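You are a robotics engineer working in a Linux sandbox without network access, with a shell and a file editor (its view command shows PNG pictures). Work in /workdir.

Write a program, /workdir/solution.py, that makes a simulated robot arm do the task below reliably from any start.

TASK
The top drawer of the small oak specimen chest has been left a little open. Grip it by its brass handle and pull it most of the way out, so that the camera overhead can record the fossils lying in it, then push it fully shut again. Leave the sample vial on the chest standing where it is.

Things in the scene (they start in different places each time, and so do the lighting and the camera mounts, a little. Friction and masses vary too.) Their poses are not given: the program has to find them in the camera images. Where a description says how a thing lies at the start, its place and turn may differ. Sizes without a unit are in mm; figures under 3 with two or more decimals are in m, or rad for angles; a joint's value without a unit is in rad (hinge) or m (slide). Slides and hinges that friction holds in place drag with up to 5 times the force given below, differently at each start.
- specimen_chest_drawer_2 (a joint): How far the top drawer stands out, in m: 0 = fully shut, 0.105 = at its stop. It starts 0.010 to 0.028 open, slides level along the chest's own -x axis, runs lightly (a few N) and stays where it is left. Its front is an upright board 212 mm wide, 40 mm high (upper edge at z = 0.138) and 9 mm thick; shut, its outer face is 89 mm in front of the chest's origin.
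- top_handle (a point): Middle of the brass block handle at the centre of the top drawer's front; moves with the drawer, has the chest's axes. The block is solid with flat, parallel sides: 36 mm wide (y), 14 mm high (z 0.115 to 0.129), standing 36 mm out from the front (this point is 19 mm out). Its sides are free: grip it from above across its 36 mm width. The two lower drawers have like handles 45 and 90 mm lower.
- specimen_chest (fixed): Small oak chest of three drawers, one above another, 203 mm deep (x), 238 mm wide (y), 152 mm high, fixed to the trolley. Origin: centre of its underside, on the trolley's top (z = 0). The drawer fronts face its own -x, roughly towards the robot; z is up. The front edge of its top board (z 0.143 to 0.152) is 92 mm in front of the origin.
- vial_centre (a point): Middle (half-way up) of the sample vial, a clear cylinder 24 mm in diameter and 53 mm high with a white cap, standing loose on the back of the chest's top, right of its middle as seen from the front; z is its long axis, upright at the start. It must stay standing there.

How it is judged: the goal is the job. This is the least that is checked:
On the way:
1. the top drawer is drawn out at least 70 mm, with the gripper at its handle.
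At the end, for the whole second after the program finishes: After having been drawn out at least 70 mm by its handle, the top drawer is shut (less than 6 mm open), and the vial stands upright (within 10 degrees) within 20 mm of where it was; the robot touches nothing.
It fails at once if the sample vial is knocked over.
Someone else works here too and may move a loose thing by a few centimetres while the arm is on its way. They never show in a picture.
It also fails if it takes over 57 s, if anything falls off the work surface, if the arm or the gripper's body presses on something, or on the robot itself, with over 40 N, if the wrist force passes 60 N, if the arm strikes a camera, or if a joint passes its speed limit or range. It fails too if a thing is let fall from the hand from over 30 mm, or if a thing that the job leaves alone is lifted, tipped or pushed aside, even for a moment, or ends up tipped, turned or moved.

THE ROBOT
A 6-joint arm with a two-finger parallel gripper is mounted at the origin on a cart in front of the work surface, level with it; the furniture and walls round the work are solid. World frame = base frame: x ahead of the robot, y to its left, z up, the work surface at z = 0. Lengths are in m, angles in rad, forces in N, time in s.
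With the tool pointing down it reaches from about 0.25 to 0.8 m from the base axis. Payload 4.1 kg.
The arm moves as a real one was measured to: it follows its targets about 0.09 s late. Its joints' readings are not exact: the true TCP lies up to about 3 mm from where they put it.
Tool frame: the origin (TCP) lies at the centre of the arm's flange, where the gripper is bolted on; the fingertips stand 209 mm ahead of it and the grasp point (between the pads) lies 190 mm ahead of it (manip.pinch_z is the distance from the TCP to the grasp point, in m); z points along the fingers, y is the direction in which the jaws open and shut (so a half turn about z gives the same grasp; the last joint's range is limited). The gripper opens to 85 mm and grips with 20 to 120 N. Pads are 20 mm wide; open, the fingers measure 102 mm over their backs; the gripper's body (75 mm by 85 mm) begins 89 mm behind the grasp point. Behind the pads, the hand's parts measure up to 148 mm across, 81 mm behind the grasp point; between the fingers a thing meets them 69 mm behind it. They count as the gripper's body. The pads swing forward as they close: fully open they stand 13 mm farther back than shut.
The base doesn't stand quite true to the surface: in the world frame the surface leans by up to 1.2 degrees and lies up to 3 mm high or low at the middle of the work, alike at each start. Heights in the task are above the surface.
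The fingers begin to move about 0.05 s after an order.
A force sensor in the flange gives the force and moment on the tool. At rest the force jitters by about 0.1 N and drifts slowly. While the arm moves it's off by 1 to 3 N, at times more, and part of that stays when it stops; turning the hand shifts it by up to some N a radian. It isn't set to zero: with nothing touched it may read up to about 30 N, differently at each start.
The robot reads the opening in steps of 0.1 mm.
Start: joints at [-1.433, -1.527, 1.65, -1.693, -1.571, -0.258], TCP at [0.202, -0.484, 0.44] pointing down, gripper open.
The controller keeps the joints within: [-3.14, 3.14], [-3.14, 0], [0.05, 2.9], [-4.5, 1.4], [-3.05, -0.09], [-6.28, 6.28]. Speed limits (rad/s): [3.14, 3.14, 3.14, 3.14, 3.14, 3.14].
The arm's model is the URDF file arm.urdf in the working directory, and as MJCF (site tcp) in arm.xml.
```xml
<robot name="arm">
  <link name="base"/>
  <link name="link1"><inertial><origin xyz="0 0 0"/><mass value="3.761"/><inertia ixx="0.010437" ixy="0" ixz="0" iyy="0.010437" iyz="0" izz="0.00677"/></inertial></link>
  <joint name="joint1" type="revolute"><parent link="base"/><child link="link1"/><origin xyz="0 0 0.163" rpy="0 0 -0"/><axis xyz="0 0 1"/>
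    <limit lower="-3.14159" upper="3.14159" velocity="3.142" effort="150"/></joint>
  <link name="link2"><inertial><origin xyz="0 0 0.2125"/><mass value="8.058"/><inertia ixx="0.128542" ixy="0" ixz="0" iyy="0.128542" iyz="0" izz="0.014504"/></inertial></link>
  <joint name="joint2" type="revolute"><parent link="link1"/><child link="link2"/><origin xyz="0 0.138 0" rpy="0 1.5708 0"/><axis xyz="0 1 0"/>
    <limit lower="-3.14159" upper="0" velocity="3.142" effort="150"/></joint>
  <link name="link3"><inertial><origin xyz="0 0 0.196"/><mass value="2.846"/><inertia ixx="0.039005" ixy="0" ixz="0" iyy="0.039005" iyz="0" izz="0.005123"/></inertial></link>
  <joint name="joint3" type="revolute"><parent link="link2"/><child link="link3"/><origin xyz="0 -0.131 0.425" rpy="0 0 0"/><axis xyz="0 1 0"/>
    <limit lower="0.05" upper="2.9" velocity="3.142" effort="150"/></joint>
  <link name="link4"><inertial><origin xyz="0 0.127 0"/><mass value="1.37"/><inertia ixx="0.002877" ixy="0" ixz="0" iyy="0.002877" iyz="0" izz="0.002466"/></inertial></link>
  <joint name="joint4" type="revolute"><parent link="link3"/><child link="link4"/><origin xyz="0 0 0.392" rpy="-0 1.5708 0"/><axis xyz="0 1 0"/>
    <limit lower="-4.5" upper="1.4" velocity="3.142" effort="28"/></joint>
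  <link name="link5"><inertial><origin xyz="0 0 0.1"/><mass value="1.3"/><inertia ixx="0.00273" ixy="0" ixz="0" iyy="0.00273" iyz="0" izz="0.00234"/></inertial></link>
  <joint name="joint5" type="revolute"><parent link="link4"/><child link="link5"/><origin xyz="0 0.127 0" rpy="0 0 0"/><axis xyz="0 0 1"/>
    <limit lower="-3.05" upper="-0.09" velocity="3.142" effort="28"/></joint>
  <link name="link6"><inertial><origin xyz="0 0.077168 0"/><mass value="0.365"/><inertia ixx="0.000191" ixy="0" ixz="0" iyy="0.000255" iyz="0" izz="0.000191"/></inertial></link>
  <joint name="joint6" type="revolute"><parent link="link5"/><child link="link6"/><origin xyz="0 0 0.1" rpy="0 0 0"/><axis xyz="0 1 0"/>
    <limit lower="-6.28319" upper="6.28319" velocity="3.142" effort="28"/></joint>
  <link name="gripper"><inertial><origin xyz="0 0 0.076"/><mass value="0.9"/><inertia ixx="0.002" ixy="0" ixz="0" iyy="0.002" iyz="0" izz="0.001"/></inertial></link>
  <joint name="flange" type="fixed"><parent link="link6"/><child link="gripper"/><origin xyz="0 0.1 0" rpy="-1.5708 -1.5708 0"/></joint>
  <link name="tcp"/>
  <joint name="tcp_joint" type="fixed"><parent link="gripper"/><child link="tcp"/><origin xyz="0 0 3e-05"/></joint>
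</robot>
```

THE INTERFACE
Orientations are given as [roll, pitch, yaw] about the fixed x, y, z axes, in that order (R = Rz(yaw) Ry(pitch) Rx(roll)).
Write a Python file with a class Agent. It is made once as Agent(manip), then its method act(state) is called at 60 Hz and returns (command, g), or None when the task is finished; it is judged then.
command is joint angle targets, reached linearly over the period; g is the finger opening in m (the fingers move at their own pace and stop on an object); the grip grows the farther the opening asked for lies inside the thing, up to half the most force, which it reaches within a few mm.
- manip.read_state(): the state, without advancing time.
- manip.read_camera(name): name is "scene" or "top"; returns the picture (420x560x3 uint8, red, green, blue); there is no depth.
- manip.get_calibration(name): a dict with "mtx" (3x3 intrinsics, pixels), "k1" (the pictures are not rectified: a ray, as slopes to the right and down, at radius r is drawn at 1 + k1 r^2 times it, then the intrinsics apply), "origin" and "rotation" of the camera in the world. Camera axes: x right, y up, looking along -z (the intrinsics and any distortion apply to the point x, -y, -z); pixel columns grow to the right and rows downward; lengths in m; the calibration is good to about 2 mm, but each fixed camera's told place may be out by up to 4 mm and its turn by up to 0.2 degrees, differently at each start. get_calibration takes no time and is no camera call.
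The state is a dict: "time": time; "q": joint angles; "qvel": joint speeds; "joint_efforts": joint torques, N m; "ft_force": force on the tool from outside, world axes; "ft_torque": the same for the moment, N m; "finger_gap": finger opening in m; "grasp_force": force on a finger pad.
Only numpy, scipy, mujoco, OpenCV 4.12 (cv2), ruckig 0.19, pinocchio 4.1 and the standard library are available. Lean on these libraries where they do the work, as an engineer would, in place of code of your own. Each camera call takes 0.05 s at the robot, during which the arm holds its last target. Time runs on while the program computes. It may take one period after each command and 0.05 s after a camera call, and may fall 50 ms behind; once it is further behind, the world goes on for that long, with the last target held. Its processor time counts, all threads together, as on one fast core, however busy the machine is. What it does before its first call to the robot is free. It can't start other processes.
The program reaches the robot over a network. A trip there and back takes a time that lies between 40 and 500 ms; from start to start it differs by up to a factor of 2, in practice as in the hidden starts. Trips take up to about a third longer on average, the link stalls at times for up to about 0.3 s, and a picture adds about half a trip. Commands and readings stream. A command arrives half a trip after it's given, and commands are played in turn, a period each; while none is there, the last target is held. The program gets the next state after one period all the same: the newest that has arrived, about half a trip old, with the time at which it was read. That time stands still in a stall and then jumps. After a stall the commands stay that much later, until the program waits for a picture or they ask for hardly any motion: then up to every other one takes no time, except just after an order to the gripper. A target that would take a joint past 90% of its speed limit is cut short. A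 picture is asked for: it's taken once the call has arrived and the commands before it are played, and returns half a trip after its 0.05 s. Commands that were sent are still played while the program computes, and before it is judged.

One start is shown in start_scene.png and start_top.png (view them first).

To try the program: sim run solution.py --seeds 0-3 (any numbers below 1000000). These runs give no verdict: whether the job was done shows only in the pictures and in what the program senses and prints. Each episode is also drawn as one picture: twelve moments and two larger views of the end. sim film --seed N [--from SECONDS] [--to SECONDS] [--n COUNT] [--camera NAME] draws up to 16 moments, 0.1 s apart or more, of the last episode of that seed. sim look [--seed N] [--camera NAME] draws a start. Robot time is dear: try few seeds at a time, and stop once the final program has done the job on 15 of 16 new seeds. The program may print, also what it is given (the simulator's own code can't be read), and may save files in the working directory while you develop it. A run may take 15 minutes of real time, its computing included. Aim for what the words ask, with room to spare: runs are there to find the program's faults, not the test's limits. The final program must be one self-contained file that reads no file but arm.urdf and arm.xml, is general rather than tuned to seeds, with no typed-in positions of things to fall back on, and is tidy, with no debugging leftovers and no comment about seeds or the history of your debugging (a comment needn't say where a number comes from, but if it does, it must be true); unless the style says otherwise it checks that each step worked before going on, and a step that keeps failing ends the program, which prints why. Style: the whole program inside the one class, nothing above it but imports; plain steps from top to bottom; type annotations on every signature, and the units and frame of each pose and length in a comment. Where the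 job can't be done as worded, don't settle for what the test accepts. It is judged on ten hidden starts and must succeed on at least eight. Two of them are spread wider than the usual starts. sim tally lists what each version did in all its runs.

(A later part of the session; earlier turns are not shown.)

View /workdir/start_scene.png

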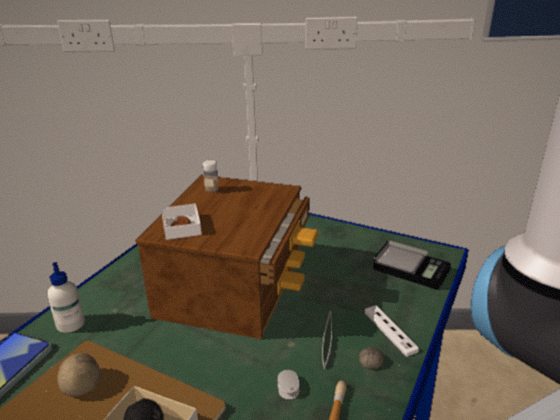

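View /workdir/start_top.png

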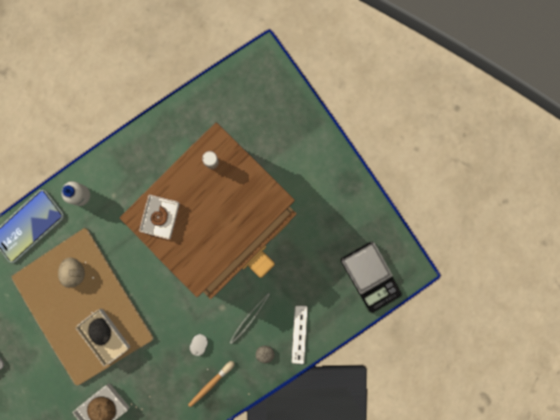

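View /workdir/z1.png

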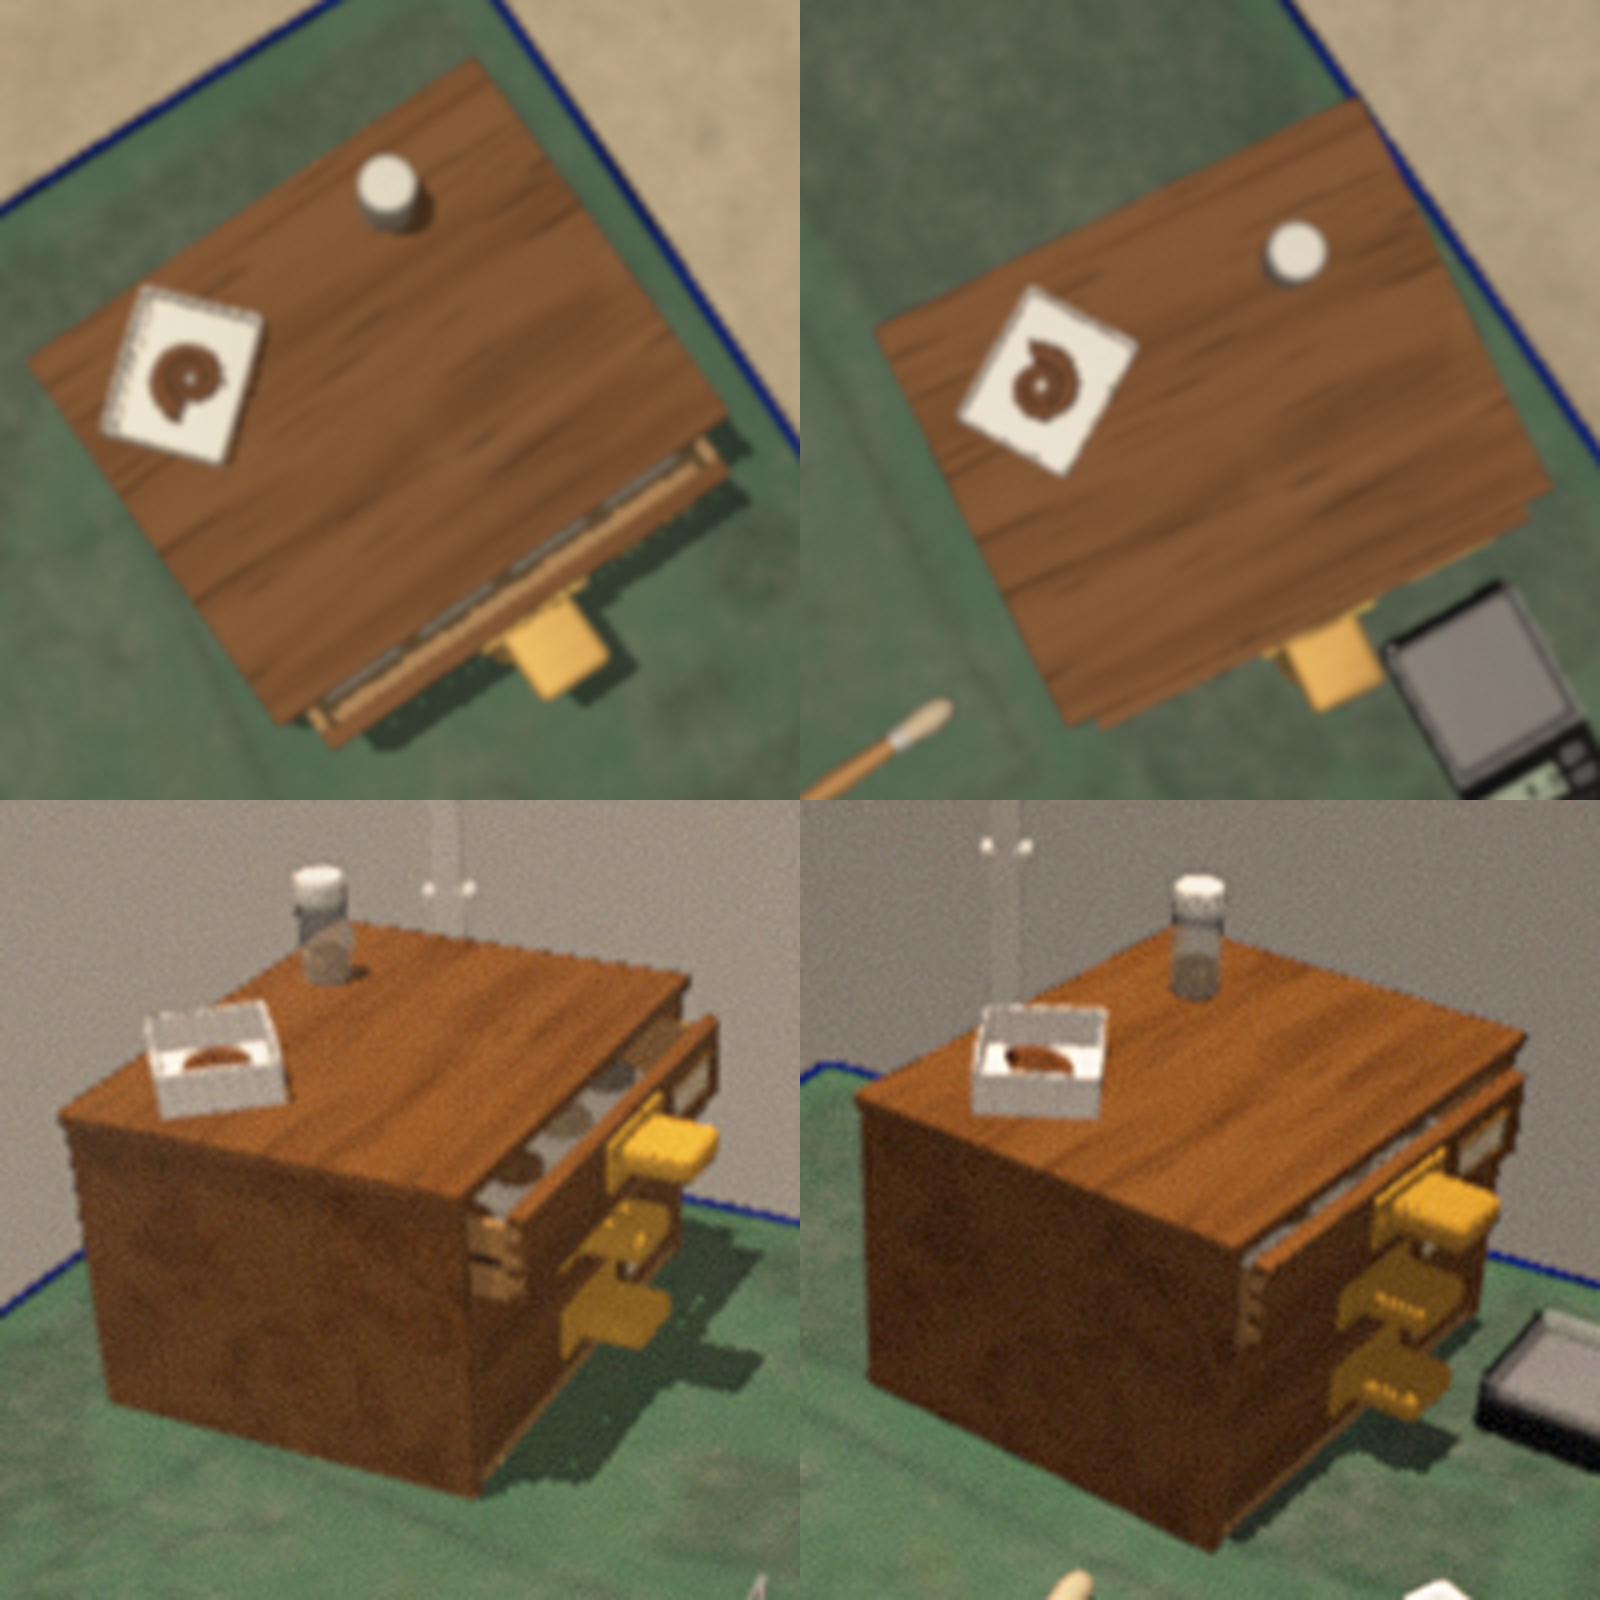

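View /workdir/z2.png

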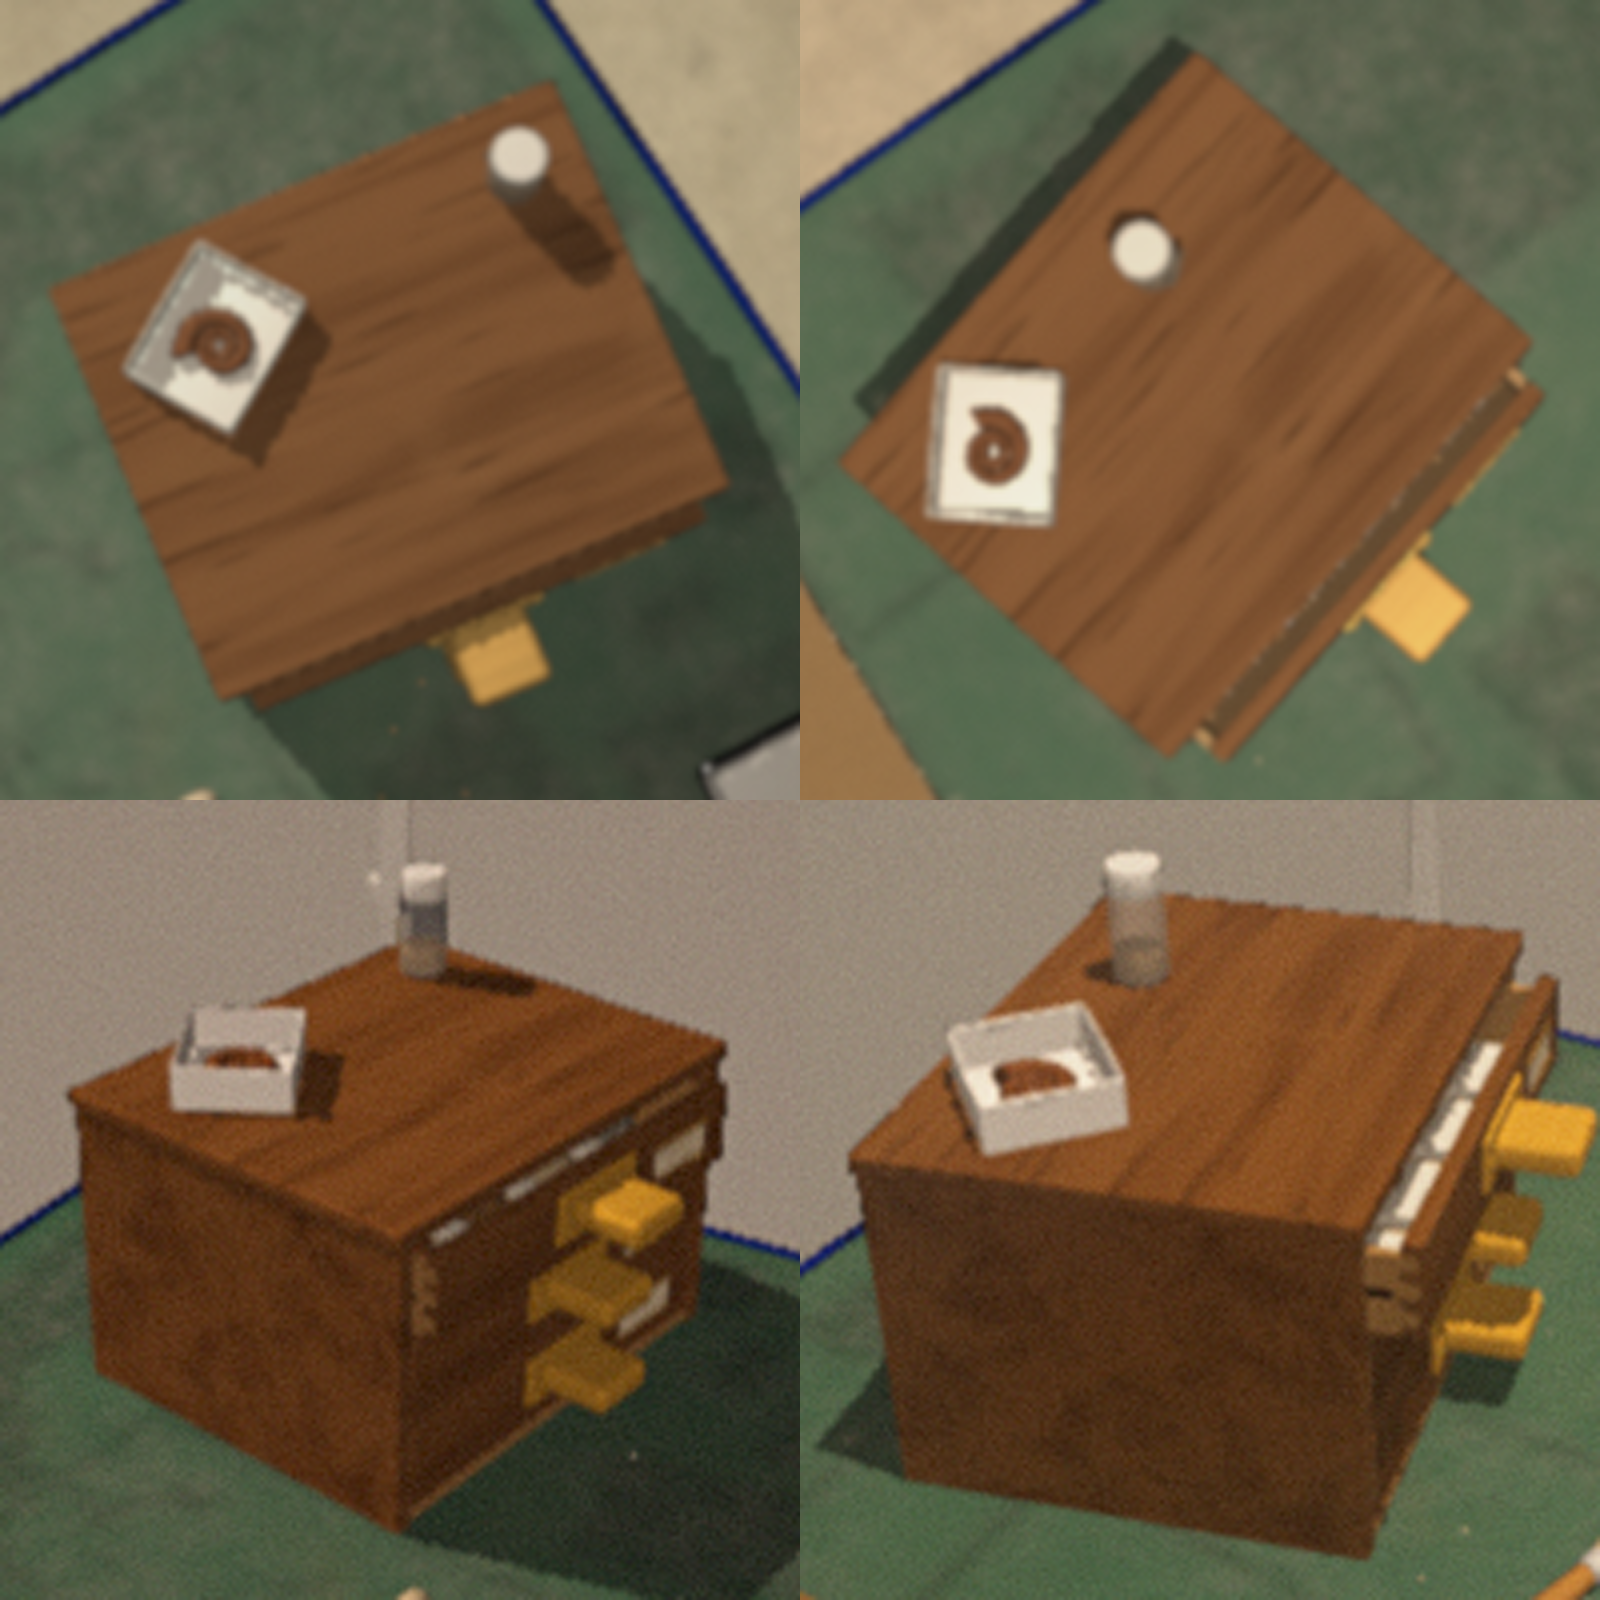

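```bash
cd /workdir; cat > feat.py <<'E'
exec(open('zoom.py').read().split('rows=[]')[0])
xs=np.arange(0.85,0.15,-0.002); ys=np.arange(0.5,-0.3,-0.002)
G=np.stack(np.meshgrid(xs,ys,[0.152],indexing='ij'),-1)[:,:,0]
out=[];out2=[]
for d in D:
    uv=proj(d['top_cal'],G).astype(np.float32)
    im=cv2.remap(d['top'],uv,None,cv2.INTER_LINEAR).astype(np.float32)+1
    def f(im):
        r,g,b=np.log(im+4).transpose(2,0,1)
        return np.clip(np.stack([(r-g)*300,(g-b)*250,((g-b)-(r-g))*400],-1),0,255).astype(np.uint8)
    out.append(f(im)); out2.append(f(cv2.GaussianBlur(d['scene'].astype(np.float32),(0,0),1))[100:380,50:450])
for k in (0,2):
    cv2.imwrite(f'f{k}.png',np.vstack([np.hstack([out[4*r+c][...,k] for c in range(4)]) for r in range(4)]+[np.hstack([out2[4*r+c][...,k] for c in range(4)]) for r in range(2)]))
E
python feat.py
```

View /workdir/f0.png

View /workdir/f2.png

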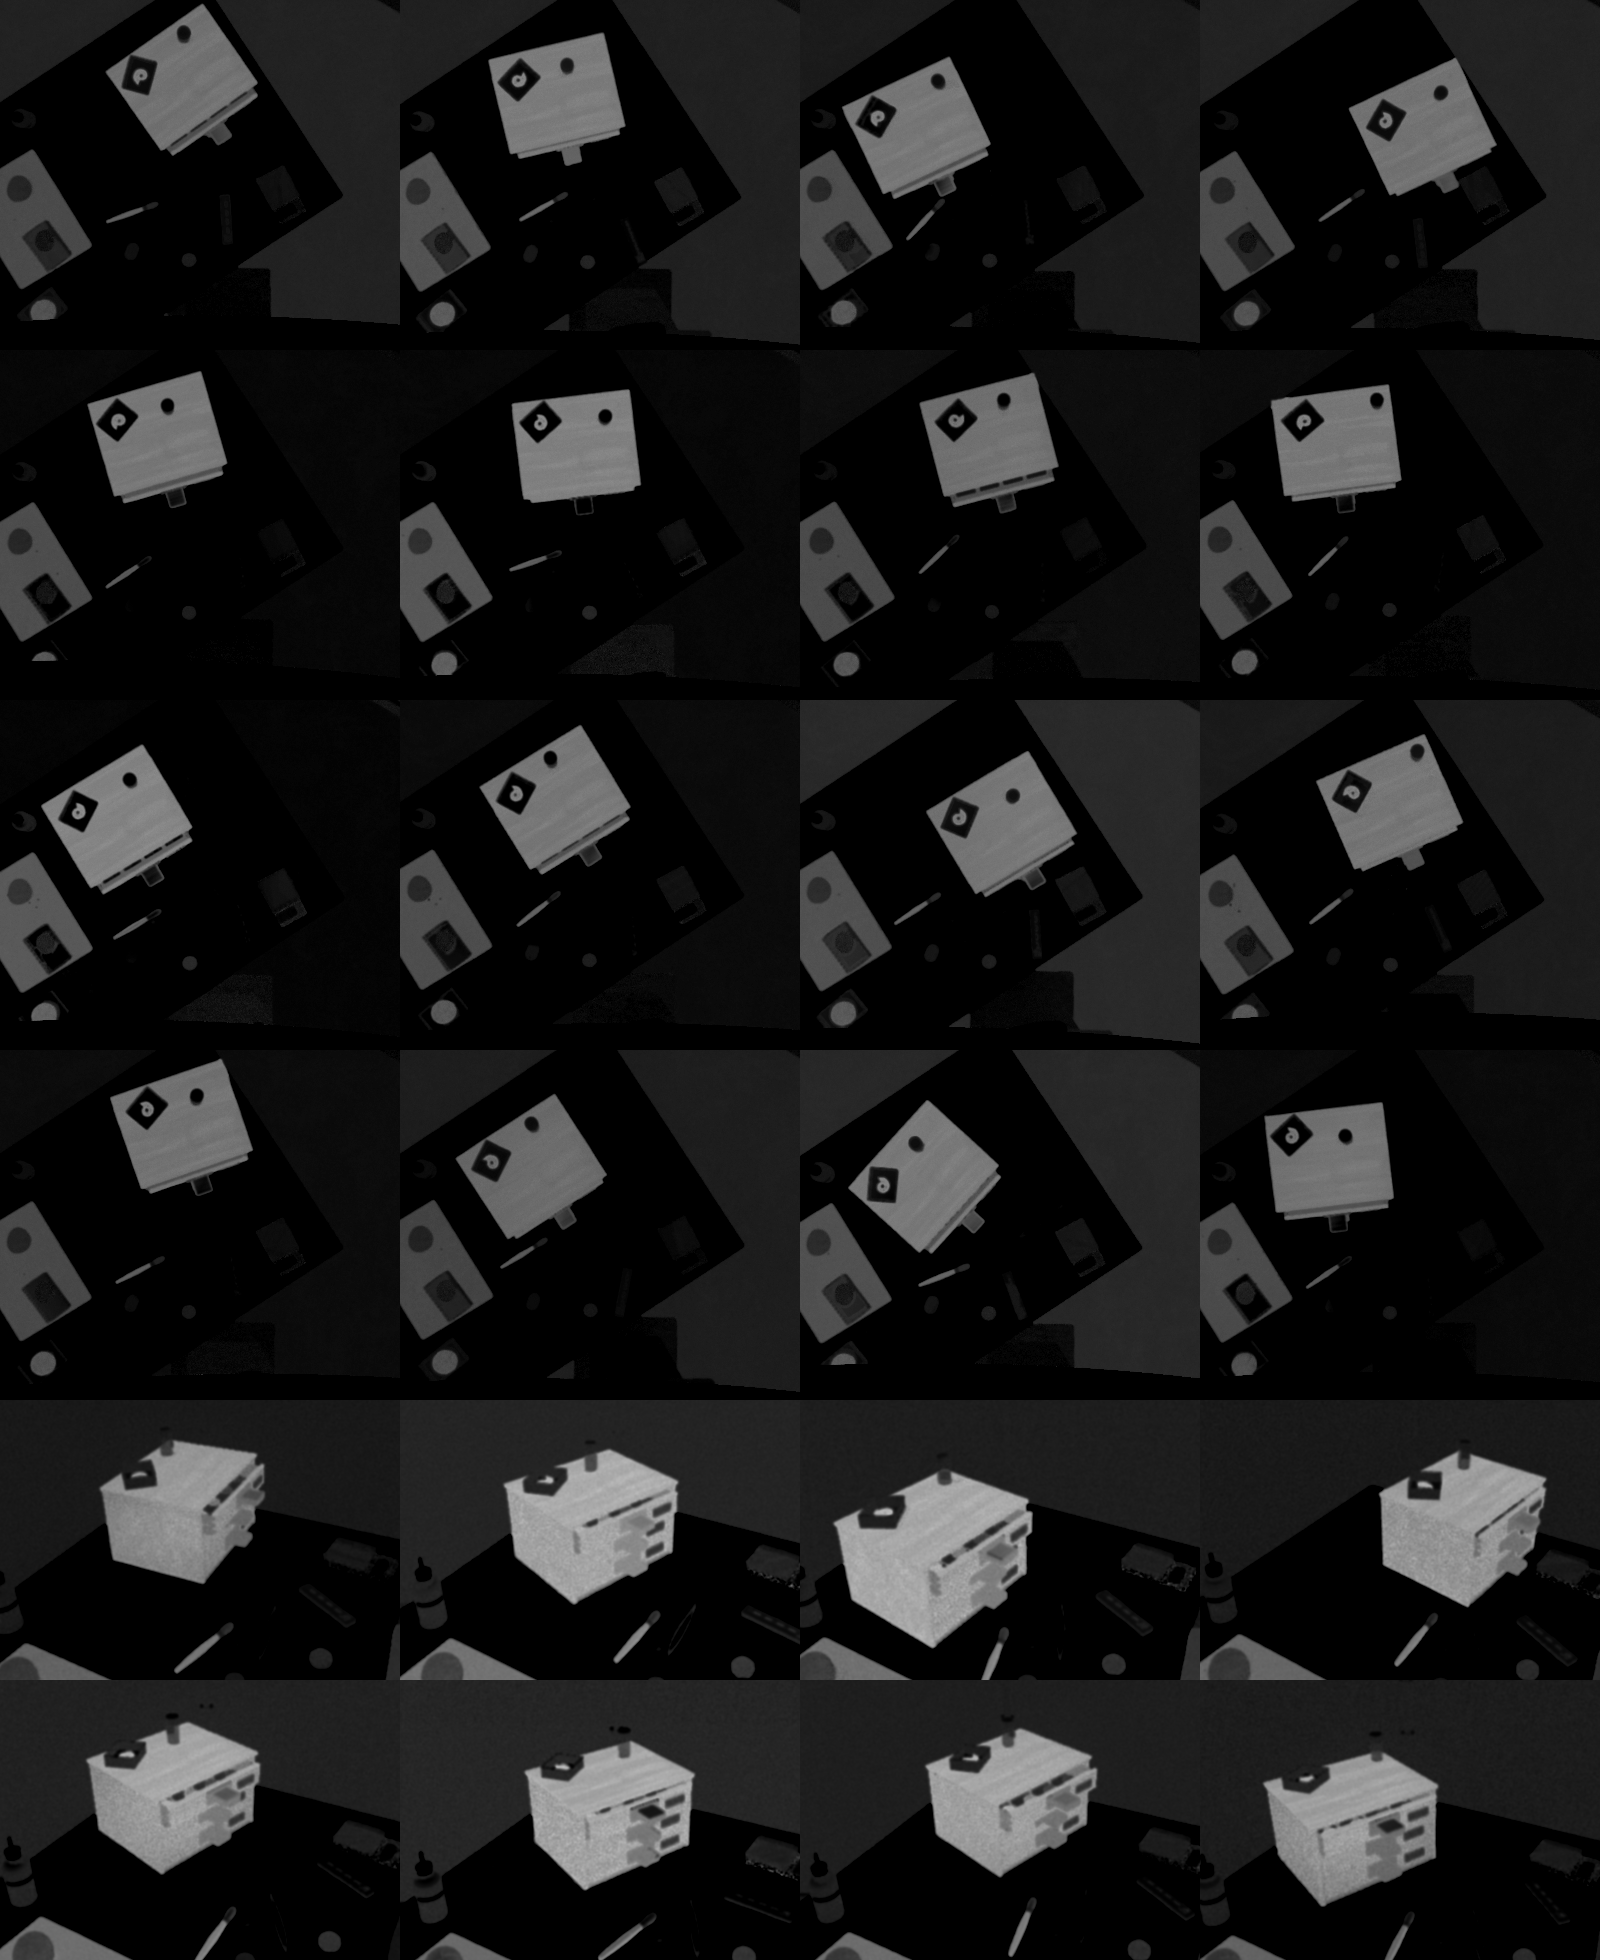

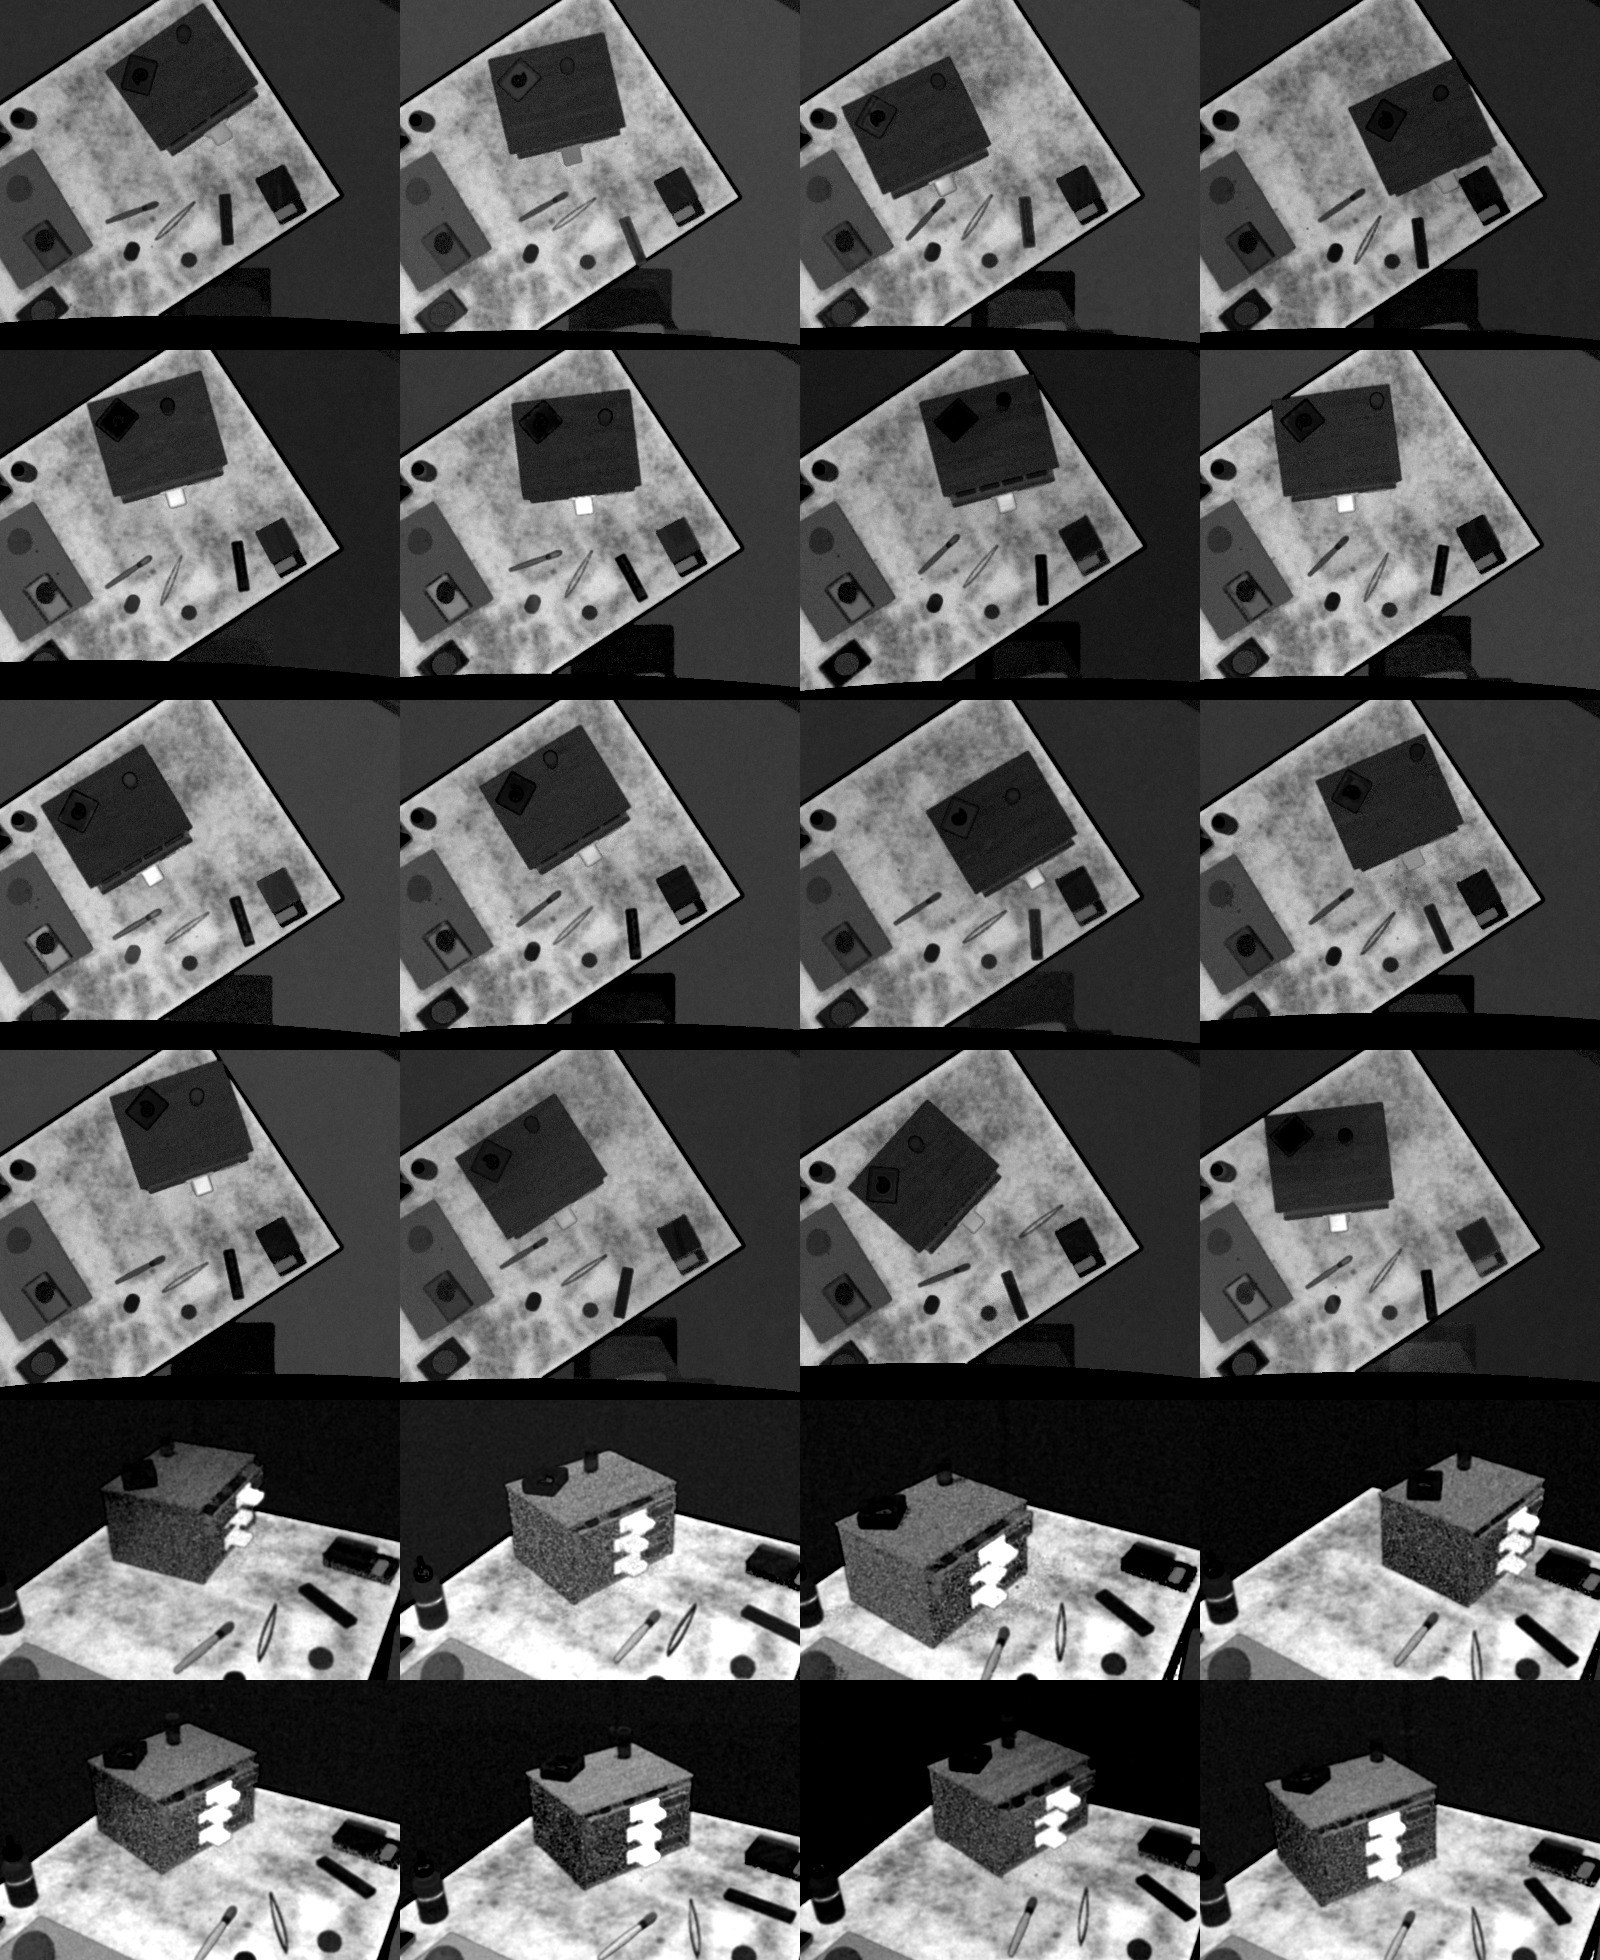

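```bash
cd /workdir; cat > fit.py <<'E'
exec(open('zoom.py').read().split('rows=[]')[0])
from scipy.ndimage import map_coordinates
from scipy.optimize import least_squares
import time
np.set_printoptions(precision=2,suppress=True,linewidth=200)
def coarse(d):
    cell=.004
    xs=np.arange(0.1,1.1,cell); ys=np.arange(-.5,.7,cell)
    G=np.stack(np.meshgrid(xs,ys,[0.152],indexing='ij'),-1)[:,:,0]
    im=cv2.remap(d['top'],proj(d['top_cal'],G).astype(np.float32),None,cv2.INTER_LINEAR).astype(np.float32)
    oak=(im[...,0]>1.25*im[...,1]+2).astype(np.float32)
    o=np.arange(-45,46)*cell; X,Y=np.meshgrid(o,o,indexing='ij'); best=[]
    for yaw in np.radians(np.arange(-80,81,3)):
        u=X*np.cos(yaw)+Y*np.sin(yaw); v=-X*np.sin(yaw)+Y*np.cos(yaw)
        out=np.maximum(abs(u)-.092,abs(v)-.119)
        a=(out<0)&(out>-.02); b=(out>0)&(out<.02)&(u>-.092)
        s=cv2.filter2D(oak,-1,(a/a.sum()-b/b.sum()),borderType=cv2.BORDER_CONSTANT)
        i,j=np.unravel_index(s.argmax(),s.shape); best.append((s[i,j],xs[i],ys[j],yaw))
    m=max(best); alt=max(b for b in best if abs(b[3]-m[3])>.5)
    return m,alt[0]
def model(p):
    back,w,bw,bb=p[12:16]; f=-.092;h=.152
    FL,BL,BR,FR=[f,w,h],[back,w,h],[back,-w,h],[f,-w,h]
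    return {'top':[(FL,BL),(BL,BR),(BR,FR)],'scene':[(FL,BL),(BL,BR),(BR,FR),(FR,FL),([-.085,bw,0],[bb,bw,0]),([bb,bw,0],[bb,bw,.14])]}
def pts(d,p,n):
    E=np.array(model(p)[n]); t=np.linspace(.05,.95,40)[None,:,None]
    P=E[:,:1]*(1-t)+E[:,1:]*t
    return proj(d[n+'_cal'],P@Ro.from_euler('xyz',[0,0,p[5]]).as_matrix().T@Ro.from_rotvec([p[3],p[4],0]).as_matrix().T+p[:3]+(p[6:9] if n=='top' else p[9:12]))
A=[];vis=[]
for k,d in enumerate(D):
    t0=time.process_time();(s,x,y,yaw),alt=coarse(d)
    p=np.array([x,y,0,0,0,yaw,0,0,0,0,0,0,.092,.119,.115,.088])
    F={n:cv2.GaussianBlur(d[n].astype(np.float32)@np.float32([1,-1,0]),(0,0),.8) for n in('top','scene')}
    for reach in (8,4,2.5):
        M={}
        for n in F:
            uv=pts(d,p,n); T=np.gradient(uv,axis=1); T/=np.linalg.norm(T,axis=-1,keepdims=True); N=T[...,::-1]*[1,-1]
            o=np.arange(-reach,reach+.01,.1); S=uv[:,:,None]+N[:,:,None]*o[:,None]
            g=lambda S:map_coordinates(F[n],[S[...,1],S[...,0]],order=3)
            drop=g(S-.7*N[:,:,None])-g(S+.7*N[:,:,None])
            M[n]=(uv+N*o[drop.argmax(-1)][...,None],N,np.clip(drop.max(-1)/15,0,1))
        def res(p):
            return np.concatenate([(((pts(d,p,n)-M[n][0])*M[n][1]).sum(-1)*M[n][2]).ravel() for n in F]+[p[6:9]/.004*.3,p[9:12]/.003*.3,[p[2]/.05*.3]])
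        r=least_squares(res,p,loss='cauchy',f_scale=.5,x_scale=.01); p=r.x
    print(k,'%.2f %.2f'%(s,alt),p[:3]*1e3,np.degrees(p[3:6]),p[6:12]*1e3,p[12:]*1e3,'%.2f'%np.median(abs(r.fun)))
    A.append(p)
A=np.array(A);print(A.mean(0)*1e3,A.std(0)*1e3,sep='\n')
E
python fit.py
```

```text
0 0.91 0.63 [692.31 132.98   1.05] [ 0.53 -1.01 35.12] [ 2.9   2.85 -0.73 -1.49 -1.47  0.41] [102.11 119.43 114.23 102.01] 0.10
1 0.94 0.67 [664.08 184.12   3.27] [ 0.54 -1.06 13.36] [-3.04  2.81  3.45  1.55 -1.45 -1.69] [102.05 118.64 114.16 101.59] 0.10
2 0.93 0.63 [597.64 270.19  -2.38] [ 0.77 -1.37 25.3 ] [ 3.93 -0.41 -2.3  -1.87  0.23  1.21] [ 99.9  119.91 113.91 100.58] 0.10
3 0.94 0.65 [595.64  57.38   3.03] [ 0.15 -1.16 25.27] [ 0.13 -3.42 -1.23 -0.07  1.7   0.69] [102.04 119.   113.29 102.38] 0.10
4 0.94 0.63 [679.15 185.92   6.48] [ 0.11 -0.78 16.21] [-1.04 -1.64  0.02  0.58  0.9   0.01] [103.06 118.27 112.94 104.26] 0.10
5 0.92 0.59 [658.19 149.32   5.74] [ 0.13 -0.9   7.03] [-2.49 -1.92  0.65  1.31  1.04 -0.34] [104.22 118.57 113.83 104.26] 0.10
6 0.93 0.67 [678.82 125.43   6.57] [ 0.43 -1.14 14.65] [ 0.69 -2.61 -1.54 -0.39  1.37  0.87] [101.19 118.97 113.46 101.21] 0.09
7 0.93 0.59 [667.11 228.18   0.66] [ 0.49 -1.27  7.7 ] [ 1.92  0.7  -0.99 -1.04 -0.39  0.55] [101.96 119.31 115.05  98.91] 0.09
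8 0.94 0.68 [617.21 267.37   6.87] [ 0.3  -1.26 31.08] [-0.47 -1.66 -0.35  0.26  0.91  0.22] [101.05 118.87 113.11 101.66] 0.10
9 0.93 0.64 [651.47 187.25   1.5 ] [ 0.37 -1.16 31.64] [ 3.08  0.96 -1.25 -1.57 -0.53  0.7 ] [103.13 119.36 115.27 102.18] 0.10
10 0.92 0.64 [602.63  95.65   3.58] [ 0.44 -1.09 30.89] [ 1.47  0.35 -0.8  -0.81 -0.2   0.46] [102.06 118.84 113.6  102.62] 0.09
11 0.91 0.63 [646.97 124.53   2.59] [ 0.38 -1.11 23.55] [ 2.19 -2.   -2.45 -1.17  1.08  1.31] [ 98.25 119.17 111.69 100.33] 0.10
12 0.96 0.63 [699.53 134.2    5.71] [ 0.17 -1.19 19.  ] [ 0.23  2.1   0.64 -0.13 -1.13 -0.34] [102.38 118.81 114.19 102.27] 0.09
13 0.89 0.60 [614.7  235.93   3.63] [ 0.3  -1.28 32.95] [ 2.09  0.58 -1.07 -1.12 -0.32  0.61] [101.72 119.05 115.03 101.13] 0.09
14 0.91 0.66 [595.06 252.39   5.71] [ 0.63 -1.1  47.71] [ 3.17  0.56 -1.53 -1.6  -0.31  0.86] [100.07 118.8  111.36 101.43] 0.10
15 0.92 0.59 [633.63 238.95   2.3 ] [ 0.6  -1.28  6.85] [ 0.31  4.14  1.12 -0.18 -1.93 -0.61] [101.85 119.03 114.67  99.96] 0.09
[643.38 179.36   3.52   6.92 -19.8  401.75   0.94   0.09  -0.52  -0.48  -0.03   0.31 101.69 119.   113.74 101.67]
[ 34.77  62.99   2.5    3.29   2.56 197.28   1.96   2.11   1.42   1.     1.08   0.74   1.36   0.37   1.07   1.36]
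```

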